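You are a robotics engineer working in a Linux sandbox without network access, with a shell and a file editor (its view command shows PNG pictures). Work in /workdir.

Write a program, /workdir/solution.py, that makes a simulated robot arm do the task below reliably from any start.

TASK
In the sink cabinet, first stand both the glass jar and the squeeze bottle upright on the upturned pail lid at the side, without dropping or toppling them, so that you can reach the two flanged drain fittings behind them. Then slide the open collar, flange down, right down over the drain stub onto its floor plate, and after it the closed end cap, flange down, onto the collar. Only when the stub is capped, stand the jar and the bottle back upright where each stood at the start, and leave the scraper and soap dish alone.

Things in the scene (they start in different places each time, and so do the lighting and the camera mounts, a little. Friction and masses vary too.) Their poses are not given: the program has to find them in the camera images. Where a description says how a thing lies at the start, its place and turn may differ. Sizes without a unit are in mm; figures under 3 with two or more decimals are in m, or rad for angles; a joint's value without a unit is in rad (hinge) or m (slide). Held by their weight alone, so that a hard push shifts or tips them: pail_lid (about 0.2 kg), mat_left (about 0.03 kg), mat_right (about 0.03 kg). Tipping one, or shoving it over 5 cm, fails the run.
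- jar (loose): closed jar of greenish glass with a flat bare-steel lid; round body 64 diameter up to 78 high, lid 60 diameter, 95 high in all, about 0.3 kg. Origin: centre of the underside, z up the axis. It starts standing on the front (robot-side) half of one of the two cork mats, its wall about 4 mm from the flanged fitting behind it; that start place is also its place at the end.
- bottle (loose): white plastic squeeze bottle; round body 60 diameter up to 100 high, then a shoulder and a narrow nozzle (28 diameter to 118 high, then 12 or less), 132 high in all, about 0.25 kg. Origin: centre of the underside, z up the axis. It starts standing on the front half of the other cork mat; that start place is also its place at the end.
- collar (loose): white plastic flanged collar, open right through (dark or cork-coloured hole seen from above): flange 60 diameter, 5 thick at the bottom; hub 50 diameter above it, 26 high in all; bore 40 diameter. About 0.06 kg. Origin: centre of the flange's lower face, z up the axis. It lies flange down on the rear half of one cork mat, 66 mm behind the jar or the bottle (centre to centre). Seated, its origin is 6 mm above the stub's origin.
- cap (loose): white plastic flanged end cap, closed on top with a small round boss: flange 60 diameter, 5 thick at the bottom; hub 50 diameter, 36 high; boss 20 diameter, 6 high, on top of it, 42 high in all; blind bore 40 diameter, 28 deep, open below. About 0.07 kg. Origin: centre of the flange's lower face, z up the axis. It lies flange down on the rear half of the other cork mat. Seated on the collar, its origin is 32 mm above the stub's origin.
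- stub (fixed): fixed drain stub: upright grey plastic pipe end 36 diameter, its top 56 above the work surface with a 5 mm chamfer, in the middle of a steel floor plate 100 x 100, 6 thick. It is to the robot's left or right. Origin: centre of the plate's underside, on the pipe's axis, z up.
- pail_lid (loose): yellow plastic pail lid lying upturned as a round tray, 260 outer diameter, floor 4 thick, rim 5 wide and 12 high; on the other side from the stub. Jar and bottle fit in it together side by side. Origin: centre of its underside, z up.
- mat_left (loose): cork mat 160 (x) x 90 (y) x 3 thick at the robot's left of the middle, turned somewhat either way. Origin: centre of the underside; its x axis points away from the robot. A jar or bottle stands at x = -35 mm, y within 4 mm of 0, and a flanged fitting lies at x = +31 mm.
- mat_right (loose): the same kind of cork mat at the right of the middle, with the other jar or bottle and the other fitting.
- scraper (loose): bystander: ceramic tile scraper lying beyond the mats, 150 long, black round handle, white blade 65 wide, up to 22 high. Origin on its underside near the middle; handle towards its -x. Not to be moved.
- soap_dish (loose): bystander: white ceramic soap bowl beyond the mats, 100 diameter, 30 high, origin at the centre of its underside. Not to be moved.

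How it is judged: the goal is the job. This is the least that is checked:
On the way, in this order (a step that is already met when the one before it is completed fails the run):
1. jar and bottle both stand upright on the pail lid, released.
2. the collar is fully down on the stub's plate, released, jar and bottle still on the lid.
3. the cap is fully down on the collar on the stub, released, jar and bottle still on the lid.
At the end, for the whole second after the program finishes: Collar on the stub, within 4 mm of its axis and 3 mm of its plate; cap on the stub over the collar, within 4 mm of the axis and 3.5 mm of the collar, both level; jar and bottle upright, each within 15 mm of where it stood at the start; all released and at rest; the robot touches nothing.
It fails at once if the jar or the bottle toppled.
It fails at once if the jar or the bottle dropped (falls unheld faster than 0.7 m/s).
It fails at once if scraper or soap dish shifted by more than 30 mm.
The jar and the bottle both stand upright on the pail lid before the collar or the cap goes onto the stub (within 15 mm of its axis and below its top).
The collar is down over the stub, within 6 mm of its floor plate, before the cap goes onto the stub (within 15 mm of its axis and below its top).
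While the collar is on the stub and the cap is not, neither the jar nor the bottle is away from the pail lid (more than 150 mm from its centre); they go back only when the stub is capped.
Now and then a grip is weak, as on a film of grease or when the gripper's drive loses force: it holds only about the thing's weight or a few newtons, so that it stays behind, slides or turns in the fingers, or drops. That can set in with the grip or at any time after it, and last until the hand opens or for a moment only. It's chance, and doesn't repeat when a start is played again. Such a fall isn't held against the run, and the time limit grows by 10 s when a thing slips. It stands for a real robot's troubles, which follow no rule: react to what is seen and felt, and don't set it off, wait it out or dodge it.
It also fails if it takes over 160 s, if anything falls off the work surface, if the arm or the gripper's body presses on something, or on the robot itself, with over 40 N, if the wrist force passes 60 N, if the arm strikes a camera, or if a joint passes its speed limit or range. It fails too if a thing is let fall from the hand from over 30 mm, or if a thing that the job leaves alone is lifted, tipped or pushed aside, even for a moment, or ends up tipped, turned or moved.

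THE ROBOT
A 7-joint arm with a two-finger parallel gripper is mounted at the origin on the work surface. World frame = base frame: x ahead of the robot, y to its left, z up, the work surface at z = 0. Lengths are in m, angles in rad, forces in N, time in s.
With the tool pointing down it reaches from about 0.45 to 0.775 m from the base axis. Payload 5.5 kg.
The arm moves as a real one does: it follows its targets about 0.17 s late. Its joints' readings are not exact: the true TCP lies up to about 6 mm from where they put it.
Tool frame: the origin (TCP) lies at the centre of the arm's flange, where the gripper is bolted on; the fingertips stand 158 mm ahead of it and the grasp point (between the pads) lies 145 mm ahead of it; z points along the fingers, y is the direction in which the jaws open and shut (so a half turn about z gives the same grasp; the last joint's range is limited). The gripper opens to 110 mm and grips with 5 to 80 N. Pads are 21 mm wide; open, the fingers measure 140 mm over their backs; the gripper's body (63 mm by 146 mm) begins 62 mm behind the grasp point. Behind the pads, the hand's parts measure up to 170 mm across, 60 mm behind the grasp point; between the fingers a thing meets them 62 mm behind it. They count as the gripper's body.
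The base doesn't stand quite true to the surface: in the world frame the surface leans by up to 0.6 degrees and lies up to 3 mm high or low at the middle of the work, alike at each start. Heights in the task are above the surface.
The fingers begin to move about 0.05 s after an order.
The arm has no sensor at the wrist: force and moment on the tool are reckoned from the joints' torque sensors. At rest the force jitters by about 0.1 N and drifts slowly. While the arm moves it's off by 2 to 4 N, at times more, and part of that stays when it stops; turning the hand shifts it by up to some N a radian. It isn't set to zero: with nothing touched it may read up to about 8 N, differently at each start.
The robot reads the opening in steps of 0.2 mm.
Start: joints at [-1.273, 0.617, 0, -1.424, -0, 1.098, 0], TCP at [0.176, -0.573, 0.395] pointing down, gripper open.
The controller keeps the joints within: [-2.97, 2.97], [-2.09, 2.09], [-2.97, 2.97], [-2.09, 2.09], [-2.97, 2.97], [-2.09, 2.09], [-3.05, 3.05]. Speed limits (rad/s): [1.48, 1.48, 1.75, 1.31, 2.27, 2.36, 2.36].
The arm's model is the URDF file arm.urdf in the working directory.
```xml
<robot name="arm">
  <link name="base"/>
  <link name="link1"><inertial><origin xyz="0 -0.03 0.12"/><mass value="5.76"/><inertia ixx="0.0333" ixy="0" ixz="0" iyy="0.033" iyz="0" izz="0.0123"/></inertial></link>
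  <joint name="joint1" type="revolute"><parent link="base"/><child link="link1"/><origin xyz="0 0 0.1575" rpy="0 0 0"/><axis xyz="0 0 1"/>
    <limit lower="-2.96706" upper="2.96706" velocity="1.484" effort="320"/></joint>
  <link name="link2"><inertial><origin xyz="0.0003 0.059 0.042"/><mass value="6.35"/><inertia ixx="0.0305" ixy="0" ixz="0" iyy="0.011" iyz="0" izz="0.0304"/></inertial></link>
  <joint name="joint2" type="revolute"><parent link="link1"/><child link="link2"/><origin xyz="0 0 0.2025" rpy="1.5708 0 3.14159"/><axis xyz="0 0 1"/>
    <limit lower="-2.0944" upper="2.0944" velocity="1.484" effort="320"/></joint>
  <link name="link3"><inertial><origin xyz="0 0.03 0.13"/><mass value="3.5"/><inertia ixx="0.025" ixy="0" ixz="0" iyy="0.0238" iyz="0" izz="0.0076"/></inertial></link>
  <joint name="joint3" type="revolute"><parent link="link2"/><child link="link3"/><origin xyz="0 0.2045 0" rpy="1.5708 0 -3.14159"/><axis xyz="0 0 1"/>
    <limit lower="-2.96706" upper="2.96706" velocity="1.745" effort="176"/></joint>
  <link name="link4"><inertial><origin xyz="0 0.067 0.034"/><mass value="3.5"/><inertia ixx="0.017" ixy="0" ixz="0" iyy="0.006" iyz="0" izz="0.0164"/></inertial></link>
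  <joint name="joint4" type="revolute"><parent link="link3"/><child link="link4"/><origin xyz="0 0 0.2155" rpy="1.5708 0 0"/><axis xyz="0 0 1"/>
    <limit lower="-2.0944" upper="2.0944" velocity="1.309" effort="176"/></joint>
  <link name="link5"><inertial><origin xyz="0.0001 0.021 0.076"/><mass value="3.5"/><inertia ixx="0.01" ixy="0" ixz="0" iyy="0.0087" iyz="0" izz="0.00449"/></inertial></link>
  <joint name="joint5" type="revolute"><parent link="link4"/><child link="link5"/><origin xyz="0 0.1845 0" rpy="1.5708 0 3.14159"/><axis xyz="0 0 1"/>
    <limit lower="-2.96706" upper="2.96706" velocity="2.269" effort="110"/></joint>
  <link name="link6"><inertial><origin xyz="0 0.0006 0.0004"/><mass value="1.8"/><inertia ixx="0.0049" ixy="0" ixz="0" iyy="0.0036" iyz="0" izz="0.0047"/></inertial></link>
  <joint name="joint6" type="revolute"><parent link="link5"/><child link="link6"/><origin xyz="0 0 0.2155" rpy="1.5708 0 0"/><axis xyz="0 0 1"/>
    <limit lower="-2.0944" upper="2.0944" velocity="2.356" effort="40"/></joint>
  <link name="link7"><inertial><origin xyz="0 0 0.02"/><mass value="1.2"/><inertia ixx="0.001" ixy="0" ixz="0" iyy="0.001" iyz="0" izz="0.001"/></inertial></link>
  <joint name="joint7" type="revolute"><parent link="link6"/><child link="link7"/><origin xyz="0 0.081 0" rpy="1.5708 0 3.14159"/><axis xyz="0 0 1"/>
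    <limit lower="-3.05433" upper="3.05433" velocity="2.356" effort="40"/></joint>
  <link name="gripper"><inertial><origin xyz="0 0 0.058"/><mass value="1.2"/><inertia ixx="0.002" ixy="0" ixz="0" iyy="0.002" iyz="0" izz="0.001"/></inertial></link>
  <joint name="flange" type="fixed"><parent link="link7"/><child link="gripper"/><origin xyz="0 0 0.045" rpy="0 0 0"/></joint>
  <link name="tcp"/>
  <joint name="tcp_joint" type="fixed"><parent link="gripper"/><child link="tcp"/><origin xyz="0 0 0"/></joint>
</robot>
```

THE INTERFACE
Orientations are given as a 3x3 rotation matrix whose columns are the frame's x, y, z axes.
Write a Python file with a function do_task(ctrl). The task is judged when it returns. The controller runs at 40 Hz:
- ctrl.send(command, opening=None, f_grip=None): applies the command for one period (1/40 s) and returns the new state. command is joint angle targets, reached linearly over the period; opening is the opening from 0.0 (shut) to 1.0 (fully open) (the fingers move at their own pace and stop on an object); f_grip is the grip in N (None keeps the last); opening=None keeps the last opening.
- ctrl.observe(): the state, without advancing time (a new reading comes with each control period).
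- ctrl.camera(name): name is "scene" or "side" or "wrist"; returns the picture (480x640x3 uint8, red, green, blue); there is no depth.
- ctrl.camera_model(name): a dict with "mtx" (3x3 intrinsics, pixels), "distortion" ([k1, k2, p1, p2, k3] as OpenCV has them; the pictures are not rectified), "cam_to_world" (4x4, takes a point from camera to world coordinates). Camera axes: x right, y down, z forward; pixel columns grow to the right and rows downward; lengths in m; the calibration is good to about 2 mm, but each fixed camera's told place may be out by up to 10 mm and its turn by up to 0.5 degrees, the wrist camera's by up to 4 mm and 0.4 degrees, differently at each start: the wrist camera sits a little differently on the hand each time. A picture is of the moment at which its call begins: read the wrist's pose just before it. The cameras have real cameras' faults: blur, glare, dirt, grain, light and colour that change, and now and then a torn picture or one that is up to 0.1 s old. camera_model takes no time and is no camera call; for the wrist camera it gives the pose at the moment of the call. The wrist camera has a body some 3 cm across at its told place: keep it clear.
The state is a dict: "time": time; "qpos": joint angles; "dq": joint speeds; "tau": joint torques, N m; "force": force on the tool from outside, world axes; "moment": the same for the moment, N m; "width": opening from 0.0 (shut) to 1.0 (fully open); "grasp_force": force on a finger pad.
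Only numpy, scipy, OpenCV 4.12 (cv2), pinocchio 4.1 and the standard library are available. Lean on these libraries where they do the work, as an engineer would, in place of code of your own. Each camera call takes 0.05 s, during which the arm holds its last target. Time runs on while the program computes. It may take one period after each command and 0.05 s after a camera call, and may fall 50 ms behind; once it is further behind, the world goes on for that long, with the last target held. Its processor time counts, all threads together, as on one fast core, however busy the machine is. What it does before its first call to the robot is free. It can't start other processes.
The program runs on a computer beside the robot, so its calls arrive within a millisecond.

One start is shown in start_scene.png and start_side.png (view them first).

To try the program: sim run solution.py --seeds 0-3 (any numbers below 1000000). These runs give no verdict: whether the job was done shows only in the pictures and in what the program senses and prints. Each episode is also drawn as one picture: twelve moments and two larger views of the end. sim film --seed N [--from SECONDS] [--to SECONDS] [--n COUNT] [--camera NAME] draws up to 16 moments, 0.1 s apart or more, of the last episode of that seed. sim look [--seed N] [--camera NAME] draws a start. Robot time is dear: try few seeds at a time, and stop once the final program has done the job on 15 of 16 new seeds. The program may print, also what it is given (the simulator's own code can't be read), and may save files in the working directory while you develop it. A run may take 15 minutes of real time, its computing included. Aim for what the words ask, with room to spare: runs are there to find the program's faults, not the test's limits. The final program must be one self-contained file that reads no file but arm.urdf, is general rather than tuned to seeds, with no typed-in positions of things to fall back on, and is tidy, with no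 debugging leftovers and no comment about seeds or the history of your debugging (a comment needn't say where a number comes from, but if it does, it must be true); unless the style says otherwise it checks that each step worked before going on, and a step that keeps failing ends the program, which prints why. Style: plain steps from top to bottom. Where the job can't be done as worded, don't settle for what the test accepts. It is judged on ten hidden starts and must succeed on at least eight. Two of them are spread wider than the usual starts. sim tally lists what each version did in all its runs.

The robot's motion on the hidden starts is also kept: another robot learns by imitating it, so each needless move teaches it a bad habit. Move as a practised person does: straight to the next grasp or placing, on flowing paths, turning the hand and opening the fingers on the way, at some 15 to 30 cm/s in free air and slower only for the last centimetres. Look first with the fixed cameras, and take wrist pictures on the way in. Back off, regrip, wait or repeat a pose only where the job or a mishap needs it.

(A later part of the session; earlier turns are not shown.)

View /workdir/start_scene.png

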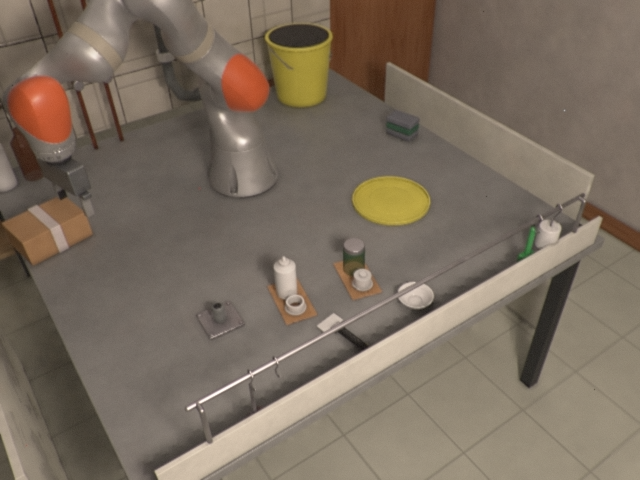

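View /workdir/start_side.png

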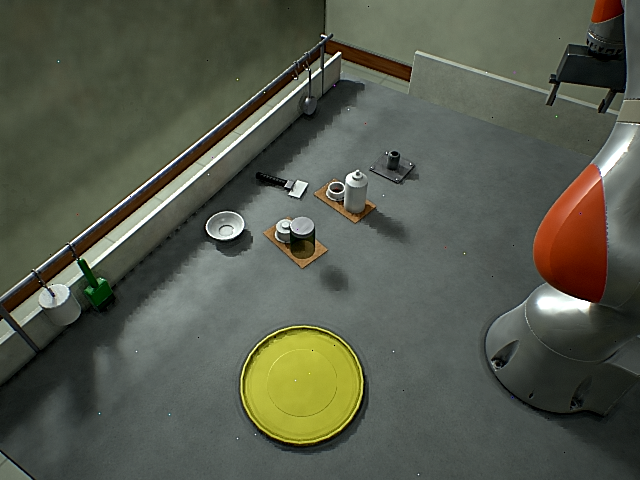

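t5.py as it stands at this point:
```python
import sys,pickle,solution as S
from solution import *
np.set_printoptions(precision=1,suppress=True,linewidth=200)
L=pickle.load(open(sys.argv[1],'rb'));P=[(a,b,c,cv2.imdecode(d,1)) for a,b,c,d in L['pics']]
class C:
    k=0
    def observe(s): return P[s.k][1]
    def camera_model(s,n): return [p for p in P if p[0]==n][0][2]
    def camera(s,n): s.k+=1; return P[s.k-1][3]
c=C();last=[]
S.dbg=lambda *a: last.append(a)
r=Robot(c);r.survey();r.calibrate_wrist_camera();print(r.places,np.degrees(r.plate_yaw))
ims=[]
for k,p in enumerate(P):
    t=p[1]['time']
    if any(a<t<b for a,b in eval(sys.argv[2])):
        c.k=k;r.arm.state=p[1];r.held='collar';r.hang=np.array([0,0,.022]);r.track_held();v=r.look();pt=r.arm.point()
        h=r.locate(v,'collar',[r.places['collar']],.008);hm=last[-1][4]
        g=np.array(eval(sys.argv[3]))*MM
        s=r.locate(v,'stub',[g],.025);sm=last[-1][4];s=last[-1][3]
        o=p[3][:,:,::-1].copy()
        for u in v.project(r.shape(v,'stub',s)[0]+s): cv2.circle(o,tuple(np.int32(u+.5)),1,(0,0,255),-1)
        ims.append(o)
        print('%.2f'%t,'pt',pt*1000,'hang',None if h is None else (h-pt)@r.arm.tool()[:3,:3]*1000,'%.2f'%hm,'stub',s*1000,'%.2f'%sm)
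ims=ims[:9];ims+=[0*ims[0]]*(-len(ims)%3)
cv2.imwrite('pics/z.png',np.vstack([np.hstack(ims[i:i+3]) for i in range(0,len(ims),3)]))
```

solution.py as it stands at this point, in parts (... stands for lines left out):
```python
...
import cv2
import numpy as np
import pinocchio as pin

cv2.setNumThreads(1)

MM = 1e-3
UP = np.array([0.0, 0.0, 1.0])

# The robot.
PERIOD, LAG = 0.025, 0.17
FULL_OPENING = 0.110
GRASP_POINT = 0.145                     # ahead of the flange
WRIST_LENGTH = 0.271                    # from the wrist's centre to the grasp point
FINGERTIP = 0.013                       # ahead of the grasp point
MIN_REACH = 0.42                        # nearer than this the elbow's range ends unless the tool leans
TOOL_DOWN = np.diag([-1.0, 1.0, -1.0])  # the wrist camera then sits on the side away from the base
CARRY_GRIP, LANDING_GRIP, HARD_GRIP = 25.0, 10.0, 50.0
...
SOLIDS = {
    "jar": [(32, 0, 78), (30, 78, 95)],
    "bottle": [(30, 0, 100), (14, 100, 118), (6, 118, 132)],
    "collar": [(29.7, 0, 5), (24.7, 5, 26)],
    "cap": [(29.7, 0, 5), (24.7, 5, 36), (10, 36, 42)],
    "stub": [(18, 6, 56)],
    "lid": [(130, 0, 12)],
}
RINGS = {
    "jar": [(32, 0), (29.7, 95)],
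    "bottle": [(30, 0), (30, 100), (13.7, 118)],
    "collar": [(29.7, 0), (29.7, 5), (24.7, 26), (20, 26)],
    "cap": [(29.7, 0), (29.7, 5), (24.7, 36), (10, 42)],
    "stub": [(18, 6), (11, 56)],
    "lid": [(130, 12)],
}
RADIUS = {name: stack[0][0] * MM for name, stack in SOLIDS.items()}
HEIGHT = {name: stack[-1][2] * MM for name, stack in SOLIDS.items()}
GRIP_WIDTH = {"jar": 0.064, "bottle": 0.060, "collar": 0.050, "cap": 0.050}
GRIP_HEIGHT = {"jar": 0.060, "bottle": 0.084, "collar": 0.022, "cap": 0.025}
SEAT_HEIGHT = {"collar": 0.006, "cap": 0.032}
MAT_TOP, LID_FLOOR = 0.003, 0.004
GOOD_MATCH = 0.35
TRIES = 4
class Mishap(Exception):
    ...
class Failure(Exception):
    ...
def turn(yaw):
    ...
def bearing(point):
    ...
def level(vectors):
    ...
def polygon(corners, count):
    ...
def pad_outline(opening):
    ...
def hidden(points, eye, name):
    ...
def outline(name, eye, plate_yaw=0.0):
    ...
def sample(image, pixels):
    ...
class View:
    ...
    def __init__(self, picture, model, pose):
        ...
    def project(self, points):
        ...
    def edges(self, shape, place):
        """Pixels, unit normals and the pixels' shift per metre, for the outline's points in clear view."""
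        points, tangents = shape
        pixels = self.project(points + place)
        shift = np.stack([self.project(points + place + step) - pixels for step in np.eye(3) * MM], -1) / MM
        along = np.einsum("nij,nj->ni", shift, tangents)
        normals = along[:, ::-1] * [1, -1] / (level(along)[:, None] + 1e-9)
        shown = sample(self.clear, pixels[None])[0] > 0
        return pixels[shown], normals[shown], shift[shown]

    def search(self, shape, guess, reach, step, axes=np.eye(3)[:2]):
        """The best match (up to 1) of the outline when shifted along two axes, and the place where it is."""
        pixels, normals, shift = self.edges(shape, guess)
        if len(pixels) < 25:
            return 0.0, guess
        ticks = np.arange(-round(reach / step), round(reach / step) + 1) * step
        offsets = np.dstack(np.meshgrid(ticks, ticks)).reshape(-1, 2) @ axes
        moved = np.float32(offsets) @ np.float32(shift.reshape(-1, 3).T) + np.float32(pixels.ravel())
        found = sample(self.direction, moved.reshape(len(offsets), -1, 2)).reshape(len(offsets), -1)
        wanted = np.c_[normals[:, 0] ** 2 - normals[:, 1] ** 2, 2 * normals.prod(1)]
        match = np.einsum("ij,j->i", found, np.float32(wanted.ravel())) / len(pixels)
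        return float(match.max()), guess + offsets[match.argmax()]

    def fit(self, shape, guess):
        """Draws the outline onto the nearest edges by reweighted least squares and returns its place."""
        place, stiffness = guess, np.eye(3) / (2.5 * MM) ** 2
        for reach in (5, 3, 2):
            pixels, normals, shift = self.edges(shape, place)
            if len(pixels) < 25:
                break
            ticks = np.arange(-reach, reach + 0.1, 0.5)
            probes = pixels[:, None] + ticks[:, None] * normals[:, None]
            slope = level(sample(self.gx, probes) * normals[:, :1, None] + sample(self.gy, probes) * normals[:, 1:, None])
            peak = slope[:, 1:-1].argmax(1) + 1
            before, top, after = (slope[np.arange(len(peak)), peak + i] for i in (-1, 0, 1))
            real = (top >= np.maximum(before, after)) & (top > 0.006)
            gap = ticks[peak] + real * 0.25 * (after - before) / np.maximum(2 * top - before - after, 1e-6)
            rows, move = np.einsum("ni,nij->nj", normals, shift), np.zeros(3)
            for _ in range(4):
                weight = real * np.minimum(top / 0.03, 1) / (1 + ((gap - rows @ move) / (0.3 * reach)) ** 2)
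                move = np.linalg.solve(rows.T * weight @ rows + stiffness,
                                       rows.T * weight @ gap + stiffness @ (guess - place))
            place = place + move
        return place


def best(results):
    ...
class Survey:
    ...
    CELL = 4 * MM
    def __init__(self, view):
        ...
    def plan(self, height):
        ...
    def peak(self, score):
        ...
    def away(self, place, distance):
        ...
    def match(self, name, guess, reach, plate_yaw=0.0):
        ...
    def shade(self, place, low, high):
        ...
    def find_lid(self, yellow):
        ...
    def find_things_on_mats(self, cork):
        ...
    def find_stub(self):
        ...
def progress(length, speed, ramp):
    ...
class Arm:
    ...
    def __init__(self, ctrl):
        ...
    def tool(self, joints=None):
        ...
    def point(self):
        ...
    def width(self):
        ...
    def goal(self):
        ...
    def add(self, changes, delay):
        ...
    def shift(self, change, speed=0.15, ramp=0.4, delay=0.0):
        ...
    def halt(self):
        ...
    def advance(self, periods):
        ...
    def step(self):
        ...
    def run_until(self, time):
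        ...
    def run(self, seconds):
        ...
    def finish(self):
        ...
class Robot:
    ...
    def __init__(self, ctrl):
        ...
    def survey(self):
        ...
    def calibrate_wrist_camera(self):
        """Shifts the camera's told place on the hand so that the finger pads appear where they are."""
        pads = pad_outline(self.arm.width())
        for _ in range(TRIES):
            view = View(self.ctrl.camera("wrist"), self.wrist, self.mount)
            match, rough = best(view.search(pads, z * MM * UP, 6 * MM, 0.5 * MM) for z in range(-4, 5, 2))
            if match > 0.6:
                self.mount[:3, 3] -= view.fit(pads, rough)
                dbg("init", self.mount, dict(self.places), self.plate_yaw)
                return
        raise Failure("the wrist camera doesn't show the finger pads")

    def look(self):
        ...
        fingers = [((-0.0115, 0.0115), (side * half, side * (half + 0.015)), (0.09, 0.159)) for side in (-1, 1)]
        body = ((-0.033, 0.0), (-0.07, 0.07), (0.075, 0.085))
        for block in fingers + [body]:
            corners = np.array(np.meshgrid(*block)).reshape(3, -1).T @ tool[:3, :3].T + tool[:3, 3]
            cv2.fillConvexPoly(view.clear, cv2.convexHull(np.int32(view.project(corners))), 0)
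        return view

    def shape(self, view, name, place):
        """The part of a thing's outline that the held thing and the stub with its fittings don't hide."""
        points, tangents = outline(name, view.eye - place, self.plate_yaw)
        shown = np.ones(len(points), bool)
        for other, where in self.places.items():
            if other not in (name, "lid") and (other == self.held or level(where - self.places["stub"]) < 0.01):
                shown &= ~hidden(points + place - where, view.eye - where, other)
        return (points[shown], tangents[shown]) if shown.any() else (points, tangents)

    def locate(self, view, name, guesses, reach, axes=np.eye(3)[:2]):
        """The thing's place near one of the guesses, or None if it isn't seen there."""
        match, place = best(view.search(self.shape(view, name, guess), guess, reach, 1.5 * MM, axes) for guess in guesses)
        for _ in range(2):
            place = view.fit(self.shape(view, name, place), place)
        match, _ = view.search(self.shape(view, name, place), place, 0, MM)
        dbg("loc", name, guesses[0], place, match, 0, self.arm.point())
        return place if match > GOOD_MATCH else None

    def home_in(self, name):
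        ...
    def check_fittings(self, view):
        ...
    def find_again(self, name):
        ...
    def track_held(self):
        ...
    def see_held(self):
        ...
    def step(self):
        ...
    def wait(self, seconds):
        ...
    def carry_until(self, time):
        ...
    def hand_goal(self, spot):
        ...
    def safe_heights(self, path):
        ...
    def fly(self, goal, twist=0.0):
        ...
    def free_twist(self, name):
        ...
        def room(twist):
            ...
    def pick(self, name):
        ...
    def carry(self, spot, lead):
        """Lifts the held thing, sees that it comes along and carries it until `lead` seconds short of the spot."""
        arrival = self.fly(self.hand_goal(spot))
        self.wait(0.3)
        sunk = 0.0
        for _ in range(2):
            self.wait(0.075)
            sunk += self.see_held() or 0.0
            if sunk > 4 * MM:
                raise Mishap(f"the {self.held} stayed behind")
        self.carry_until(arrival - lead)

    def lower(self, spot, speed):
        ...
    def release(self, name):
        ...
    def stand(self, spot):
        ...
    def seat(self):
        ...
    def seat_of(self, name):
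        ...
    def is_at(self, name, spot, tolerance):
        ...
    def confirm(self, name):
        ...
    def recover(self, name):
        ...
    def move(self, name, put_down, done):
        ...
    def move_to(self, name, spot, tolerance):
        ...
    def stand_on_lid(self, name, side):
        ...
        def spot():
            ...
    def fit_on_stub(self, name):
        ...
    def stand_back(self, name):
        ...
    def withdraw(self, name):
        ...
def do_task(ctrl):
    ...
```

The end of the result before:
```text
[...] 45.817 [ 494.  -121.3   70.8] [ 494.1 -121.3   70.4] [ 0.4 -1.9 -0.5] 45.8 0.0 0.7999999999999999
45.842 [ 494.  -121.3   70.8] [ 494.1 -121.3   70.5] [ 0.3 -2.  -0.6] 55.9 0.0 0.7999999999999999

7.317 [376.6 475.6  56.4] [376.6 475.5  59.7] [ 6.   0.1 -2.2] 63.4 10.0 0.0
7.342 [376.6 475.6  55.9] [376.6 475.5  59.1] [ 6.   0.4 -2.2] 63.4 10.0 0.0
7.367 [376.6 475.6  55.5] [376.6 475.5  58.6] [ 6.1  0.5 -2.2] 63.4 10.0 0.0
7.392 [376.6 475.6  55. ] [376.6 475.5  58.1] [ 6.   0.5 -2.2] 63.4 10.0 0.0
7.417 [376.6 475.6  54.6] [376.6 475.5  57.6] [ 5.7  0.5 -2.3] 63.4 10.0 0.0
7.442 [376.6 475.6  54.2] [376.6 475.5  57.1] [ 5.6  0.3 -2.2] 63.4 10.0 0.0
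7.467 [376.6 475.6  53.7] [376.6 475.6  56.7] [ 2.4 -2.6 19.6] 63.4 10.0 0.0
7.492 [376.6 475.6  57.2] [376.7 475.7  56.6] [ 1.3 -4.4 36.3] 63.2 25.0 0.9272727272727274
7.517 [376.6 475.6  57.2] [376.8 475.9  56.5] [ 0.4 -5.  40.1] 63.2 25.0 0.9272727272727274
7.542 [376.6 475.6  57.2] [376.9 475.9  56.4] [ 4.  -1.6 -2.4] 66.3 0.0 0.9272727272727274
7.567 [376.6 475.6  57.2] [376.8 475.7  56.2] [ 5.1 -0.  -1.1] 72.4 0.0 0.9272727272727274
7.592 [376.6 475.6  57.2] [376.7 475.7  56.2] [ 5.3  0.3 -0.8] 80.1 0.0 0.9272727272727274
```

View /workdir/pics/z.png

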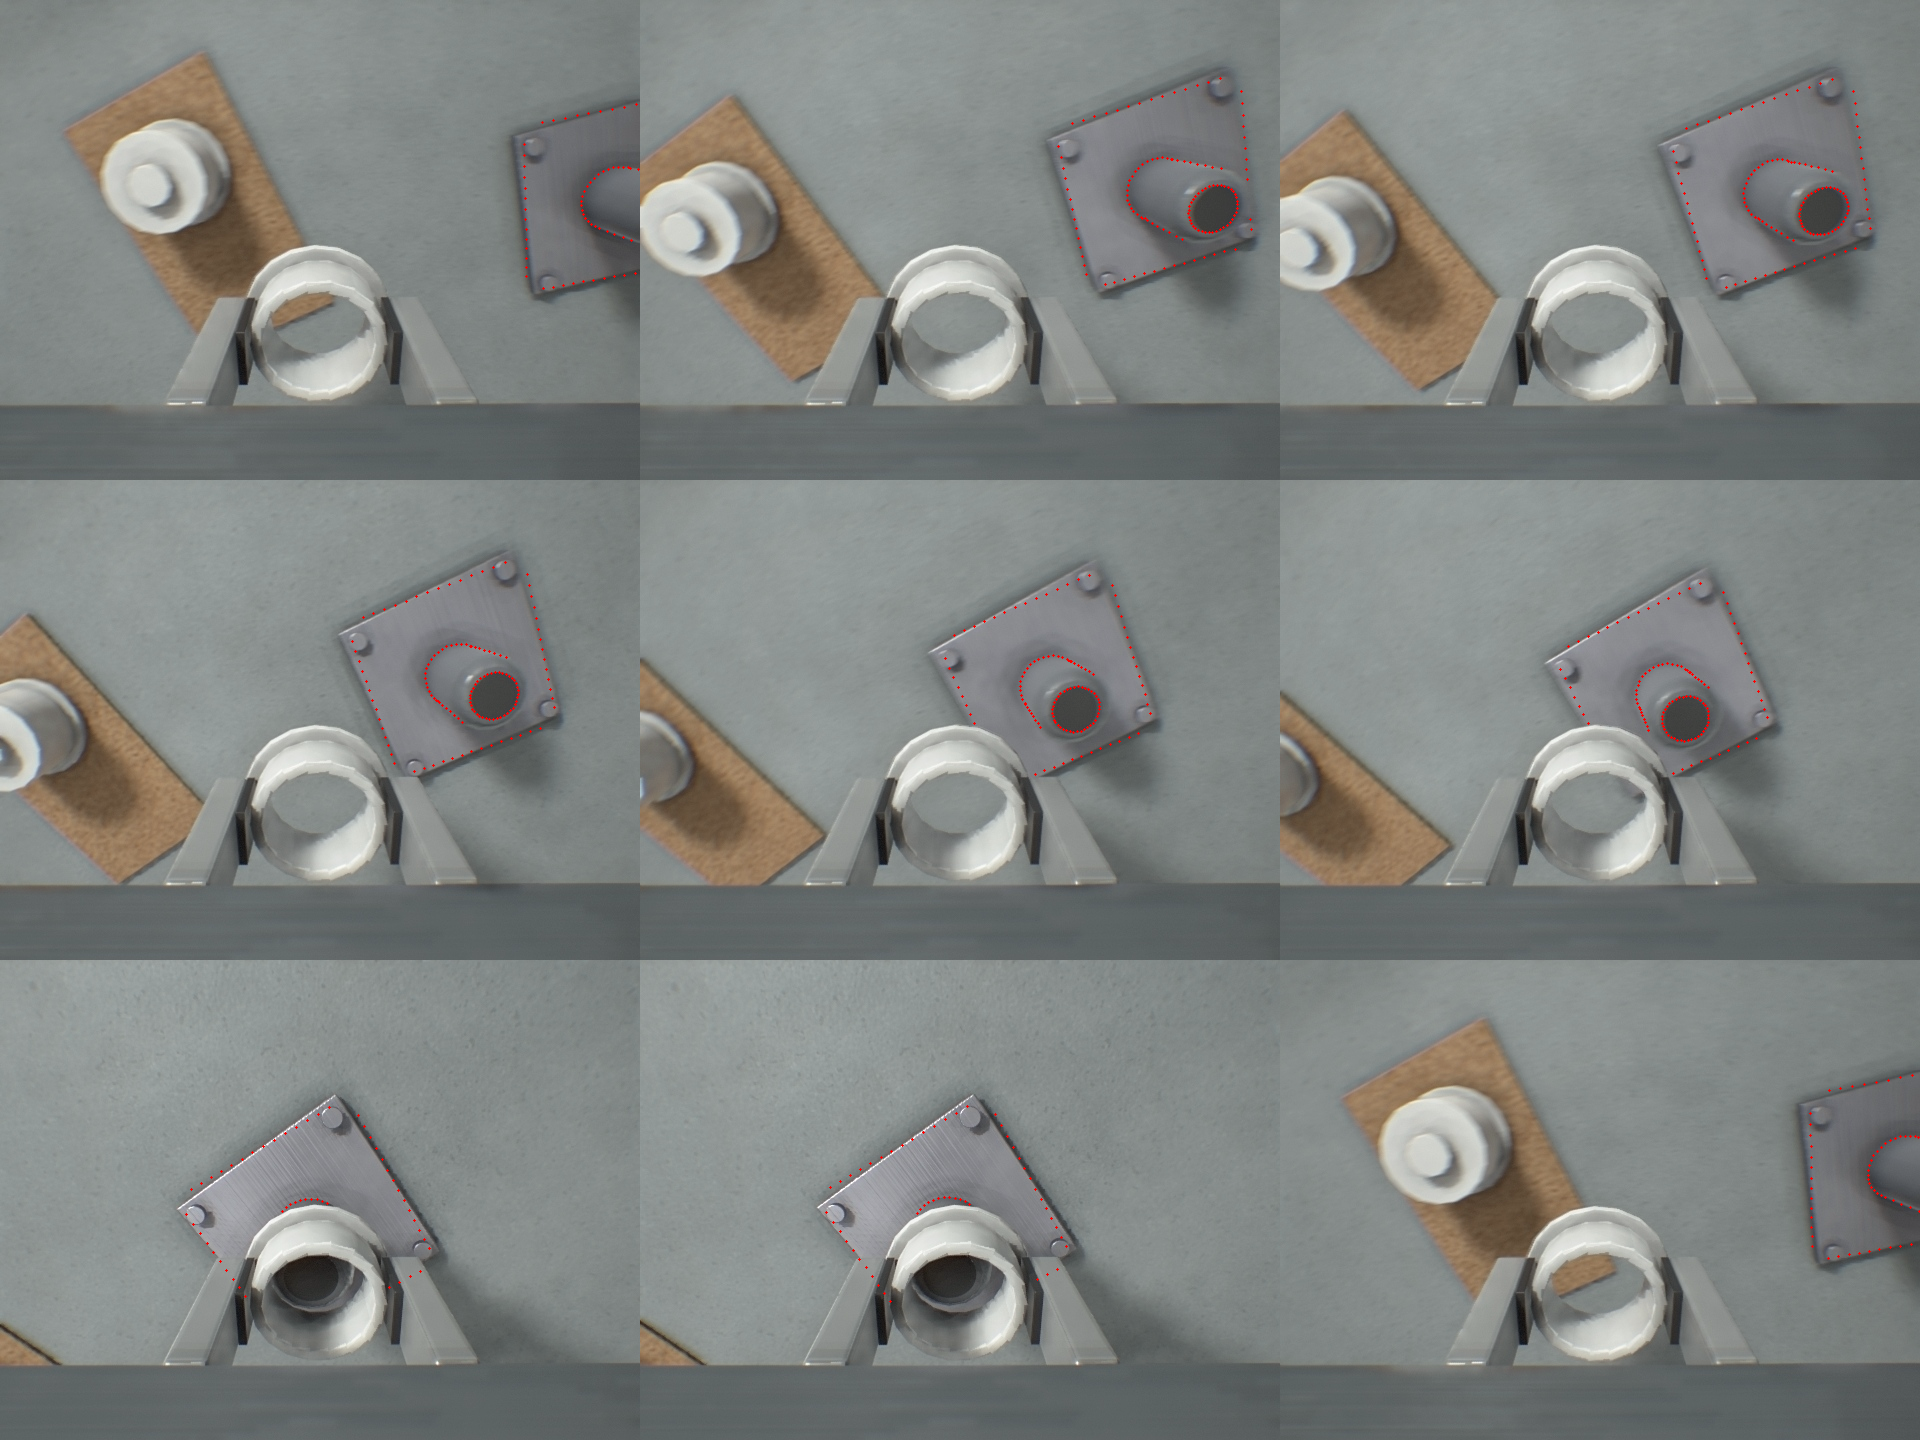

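```bash
cd /workdir; python - <<'E'
s=open('solution.py').read()
def rep(a,b):
    global s
    assert s.count(a)==1,(a,s.count(a)); s=s.replace(a,b)
rep('''        shift = np.stack([self.project(points + place + step) - pixels for step in np.eye(3) * MM], -1) / MM
        along = np.einsum("nij,nj->ni", shift, tangents)''','''        motions = [*np.eye(3), points[:, [1, 0, 2]] * [-1, 1, 0]]
        shift = np.stack([self.project(points + place + motion * MM) - pixels for motion in motions], -1) / MM
        along = np.einsum("nij,nj->ni", shift[..., :3], tangents)''')
rep('''"""Pixels, unit normals and the pixels' shift per metre, for the outline's points in clear view."""''','''"""Pixels, unit normals and the pixels' shift with x, y, z and yaw, for the outline's points in clear view."""''')
rep("shift.reshape(-1, 3).T","shift.reshape(-1, 4).T[:3]")
rep('''and returns its place."""
        place, stiffness = guess, np.eye(3) / (2.5 * MM) ** 2
        for reach in (5, 3, 2):
            pixels, normals, shift = self.edges(shape, place)''','''. Returns its place and turn."""
        total, stiffness = np.zeros(4), np.diag([2.5 * MM] * 3 + [0.05]) ** 2
        stiffness = np.linalg.inv(stiffness)
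        for reach in (5, 3, 2):
            pixels, normals, shift = self.edges([part @ turn(total[3]).T for part in shape], guess + total[:3])''')
rep('''        total, stiffness = np.zeros(4), np.diag([2.5 * MM] * 3 + [0.05]) ** 2
        stiffness = np.linalg.inv(stiffness)
''','''        total, stiffness = np.zeros(4), np.diag(1 / np.square([2.5 * MM] * 3 + [0.05]))
''')
rep("least squares . Returns","least squares. Returns")
rep("normals, shift), np.zeros(3)","normals, shift), np.zeros(4)")
rep('''                move = np.linalg.solve(rows.T * weight @ rows + stiffness,
                                       rows.T * weight @ gap + stiffness @ (guess - place))
            place = place + move
        return place''','''                move = np.linalg.solve(rows.T * weight @ rows + stiffness, rows.T * weight @ gap - stiffness @ total)
            total += move
        return guess + total[:3], total[3]''')
rep("-= view.fit(pads, rough)","-= view.fit(pads, rough)[0]")
rep('''        for _ in range(2):
            place = view.fit(self.shape(view, name, place), place)
        match, _ = view.search(self.shape(view, name, place), place, 0, MM)
        dbg("loc", name, guesses[0], place, match, 0, self.arm.point())
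        return place if match > GOOD_MATCH else None
''','''        yaw = self.plate_yaw
        if name == "stub":
            _, place, yaw = best((*view.search(self.shape(view, name, place, each), place, 3 * MM, MM), each)
                                 for each in yaw + np.radians(np.arange(-9, 10, 3)))
        for _ in range(2):
            place, turned = view.fit(self.shape(view, name, place, yaw), place)
            yaw += turned
        match, _ = view.search(self.shape(view, name, place, yaw), place, 0, MM)
        dbg("loc", name, guesses[0], place, match, yaw, self.arm.point())
        if match < least:
            return None
        if name == "stub":
            self.plate_yaw = yaw
        return place
''')
rep("def locate(self, view, name, guesses, reach, axes=np.eye(3)[:2]):","def locate(self, view, name, guesses, reach, axes=FLAT, least=GOOD_MATCH):")
rep("step, axes=np.eye(3)[:2])","step, axes=FLAT)")
rep("UP = np.array([0.0, 0.0, 1.0])\n","FLAT, UP = np.eye(3)[:2], np.eye(3)[2]\n")
rep("        match, place = best(view.search(self.shape(view, name, guess), guess, reach, 1.5 * MM, axes) for guess in guesses)","        _, place = best(view.search(self.shape(view, name, guess), guess, reach, 1.5 * MM, axes) for guess in guesses)")
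rep("def shape(self, view, name, place):","def shape(self, view, name, place, yaw=None):")
rep("outline(name, view.eye - place, self.plate_yaw)","outline(name, view.eye - place, self.plate_yaw if yaw is None else yaw)")
open('solution.py','w').write(s)
t=open('t5.py').read()
t=t.replace("'%.2f'%sm)","'%.2f'%sm,'%.1f'%np.degrees(r.plate_yaw))")
open('t5.py','w').write(t)
E
python t5.py logs/r247422.pkl "[(20.3,22.3),(29.9,32),(39.4,43)]" "[382,-344,-5]"; 
for r in 11.5 12; do sed -i "s/(18, 6), (1[0-9.]*, 56)/(18, 6), ($r, 56)/" solution.py; python t5.py logs/r247422.pkl "[(20.3,22.3)]" "[382,-344,-5]"; done
```

View /workdir/pics/z.png

```text
{'lid': array([0.4, 0.4, 0. ]), 'jar': array([0.4, 0.2, 0. ]), 'bottle': array([ 0.4, -0.1,  0. ]), 'collar': array([0.5, 0.2, 0. ]), 'cap': array([ 0.5, -0.1,  0. ]), 'stub': array([ 0.4, -0.3,  0. ])} 78.0
20.34 pt [ 419.3 -173.8   94. ] hang [-1.3  0.2 21.1] 0.64 stub [ 385.2 -344.7   -6.1] 0.84 83.1
20.54 pt [ 406.8 -224.    94. ] hang [-0.6  0.4 22.6] 0.65 stub [ 385.  -344.2   -6.5] 0.77 83.3
20.59 pt [ 403.5 -237.7   94. ] hang [-0.6  0.4 22.5] 0.67 stub [ 385.1 -343.8   -6.3] 0.75 83.5
20.69 pt [ 398.2 -257.6   94. ] hang [-0.4  0.5 23.1] 0.69 stub [ 385.1 -344.    -5.7] 0.73 83.4
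20.79 pt [ 392.3 -282.9   94. ] hang [-0.3  0.5 23.1] 0.69 stub [ 383.5 -343.5   -8.8] 0.73 83.6
20.84 pt [ 389.3 -295.8   94. ] hang [-0.5  0.5 22.8] 0.68 stub [ 385.4 -342.3   -5.6] 0.73 83.1
21.84 pt [ 382.3 -344.    65.3] hang [-1.1 -0.  18.8] 0.72 stub [ 385.3 -342.2   -5.7] 0.86 83.1
22.14 pt [ 381.9 -344.5   67.8] hang [-0.8 -0.  19.6] 0.74 stub [ 385.5 -342.2   -5.1] 0.87 83.1
29.94 pt [ 423.3 -174.2   88.9] hang [-0.6  0.2 21.8] 0.65 stub [ 385.2 -344.7   -6. ] 0.84 83.2
30.14 pt [ 411.4 -224.5   88.9] hang [-0.3  0.3 22.4] 0.65 stub [ 385.1 -344.2   -6.1] 0.78 83.3
30.19 pt [ 408.2 -238.2   88.9] hang [-0.   0.4 22.9] 0.68 stub [ 385.1 -343.9   -6.1] 0.74 83.4
30.29 pt [ 403.2 -258.    88.9] hang [ 0.1  0.4 23.3] 0.68 stub [ 385.1 -344.    -5.5] 0.71 83.3
30.39 pt [ 397.6 -283.3   88.9] hang [ 0.3  0.5 23.7] 0.69 stub [ 385.4 -342.7   -5.5] 0.67 83.1
30.44 pt [ 394.7 -296.2   88.9] hang [ 0.2  0.4 23.4] 0.70 stub [ 385.5 -342.4   -5.3] 0.70 83.1
31.34 pt [ 382.4 -344.5   66.1] hang [-0.3 -0.1 19.2] 0.77 stub [ 385.4 -342.2   -5.1] 0.86 83.1
31.64 pt [ 381.9 -345.    68.6] hang [-0.2 -0.1 19.6] 0.76 stub [ 385.4 -342.2   -5.3] 0.87 83.1
39.44 pt [ 422.9 -174.2   88.4] hang [-0.6  0.2 21.7] 0.64 stub [ 385.2 -344.7   -6. ] 0.83 83.2
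39.64 pt [ 411.  -224.5   88.4] hang [-0.3  0.3 22.4] 0.64 stub [ 385.  -344.2   -6.3] 0.79 83.4
39.69 pt [ 407.8 -238.3   88.4] hang [-0.2  0.3 22.5] 0.68 stub [ 385.1 -343.8   -6.2] 0.74 83.4
39.79 pt [ 402.7 -258.1   88.4] hang [ 0.2  0.4 23.5] 0.68 stub [ 385.1 -344.    -5.5] 0.72 83.3
39.89 pt [ 397.1 -283.4   88.4] hang [ 0.4  0.5 23.9] 0.70 stub [ 385.4 -342.8   -5.6] 0.67 83.1
39.99 pt [ 391.7 -307.4   88.4] hang [-0.7  0.2 21.2] 0.70 stub [ 385.5 -342.3   -5. ] 0.68 83.2
{'lid': array([0.4, 0.4, 0. ]), 'jar': array([0.4, 0.2, 0. ]), 'bottle': array([ 0.4, -0.1,  0. ]), 'collar': array([0.5, 0.2, 0. ]), 'cap': array([ 0.5, -0.1,  0. ]), 'stub': array([ 0.4, -0.3,  0. ])} 78.0
20.34 pt [ 419.3 -173.8   94. ] hang [-1.3  0.2 21.1] 0.64 stub [ 385.2 -344.7   -6.1] 0.84 83.1
20.54 pt [ 406.8 -224.    94. ] hang [-0.6  0.4 22.6] 0.65 stub [ 384.9 -344.2   -7.2] 0.73 83.4
20.59 pt [ 403.5 -237.7   94. ] hang [-0.6  0.4 22.5] 0.67 stub [ 385.1 -343.6   -6.7] 0.72 83.3
20.69 pt [ 398.2 -257.6   94. ] hang [-0.4  0.5 23.1] 0.69 stub [ 384.8 -343.7   -6.9] 0.73 83.4
20.79 pt [ 392.3 -282.9   94. ] hang [-0.3  0.5 23.1] 0.69 stub [ 385.5 -342.5   -5.7] 0.65 83.1
20.84 pt [ 389.3 -295.8   94. ] hang [-0.5  0.5 22.8] 0.68 stub [ 385.6 -342.    -5.3] 0.65 83.4
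21.84 pt [ 382.3 -344.    65.3] hang [-1.1 -0.  18.8] 0.72 stub [ 385.3 -342.2   -5.7] 0.86 83.1
22.14 pt [ 381.9 -344.5   67.8] hang [-0.8 -0.  19.6] 0.74 stub [ 385.5 -342.2   -5.1] 0.87 83.1
{'lid': array([0.4, 0.4, 0. ]), 'jar': array([0.4, 0.2, 0. ]), 'bottle': array([ 0.4, -0.1,  0. ]), 'collar': array([0.5, 0.2, 0. ]), 'cap': array([ 0.5, -0.1,  0. ]), 'stub': array([ 0.4, -0.3,  0. ])} 78.0
20.34 pt [ 419.3 -173.8   94. ] hang [-1.3  0.2 21.1] 0.64 stub [ 385.2 -344.7   -6.1] 0.84 83.1
20.54 pt [ 406.8 -224.    94. ] hang [-0.6  0.4 22.6] 0.65 stub [ 384.7 -344.4   -8.3] 0.66 83.3
20.59 pt [ 403.5 -237.7   94. ] hang [-0.6  0.4 22.5] 0.67 stub [ 385.1 -343.5   -7.4] 0.67 83.0
20.69 pt [ 398.2 -257.6   94. ] hang [-0.4  0.5 23.1] 0.69 stub [ 385.1 -343.4   -7. ] 0.67 83.0
20.79 pt [ 392.3 -282.9   94. ] hang [-0.3  0.5 23.1] 0.69 stub [ 384.  -342.7   -6.4] 0.61 81.3
20.84 pt [ 389.3 -295.8   94. ] hang [-0.5  0.5 22.8] 0.68 stub [ 384.6 -342.2   -2.2] 0.66 80.5
21.84 pt [ 382.3 -344.    65.3] hang [-1.1 -0.  18.8] 0.72 stub [ 385.3 -342.2   -5.7] 0.86 83.1
22.14 pt [ 381.9 -344.5   67.8] hang [-0.8 -0.  19.6] 0.74 stub [ 385.5 -342.2   -5. ] 0.87 83.1
```

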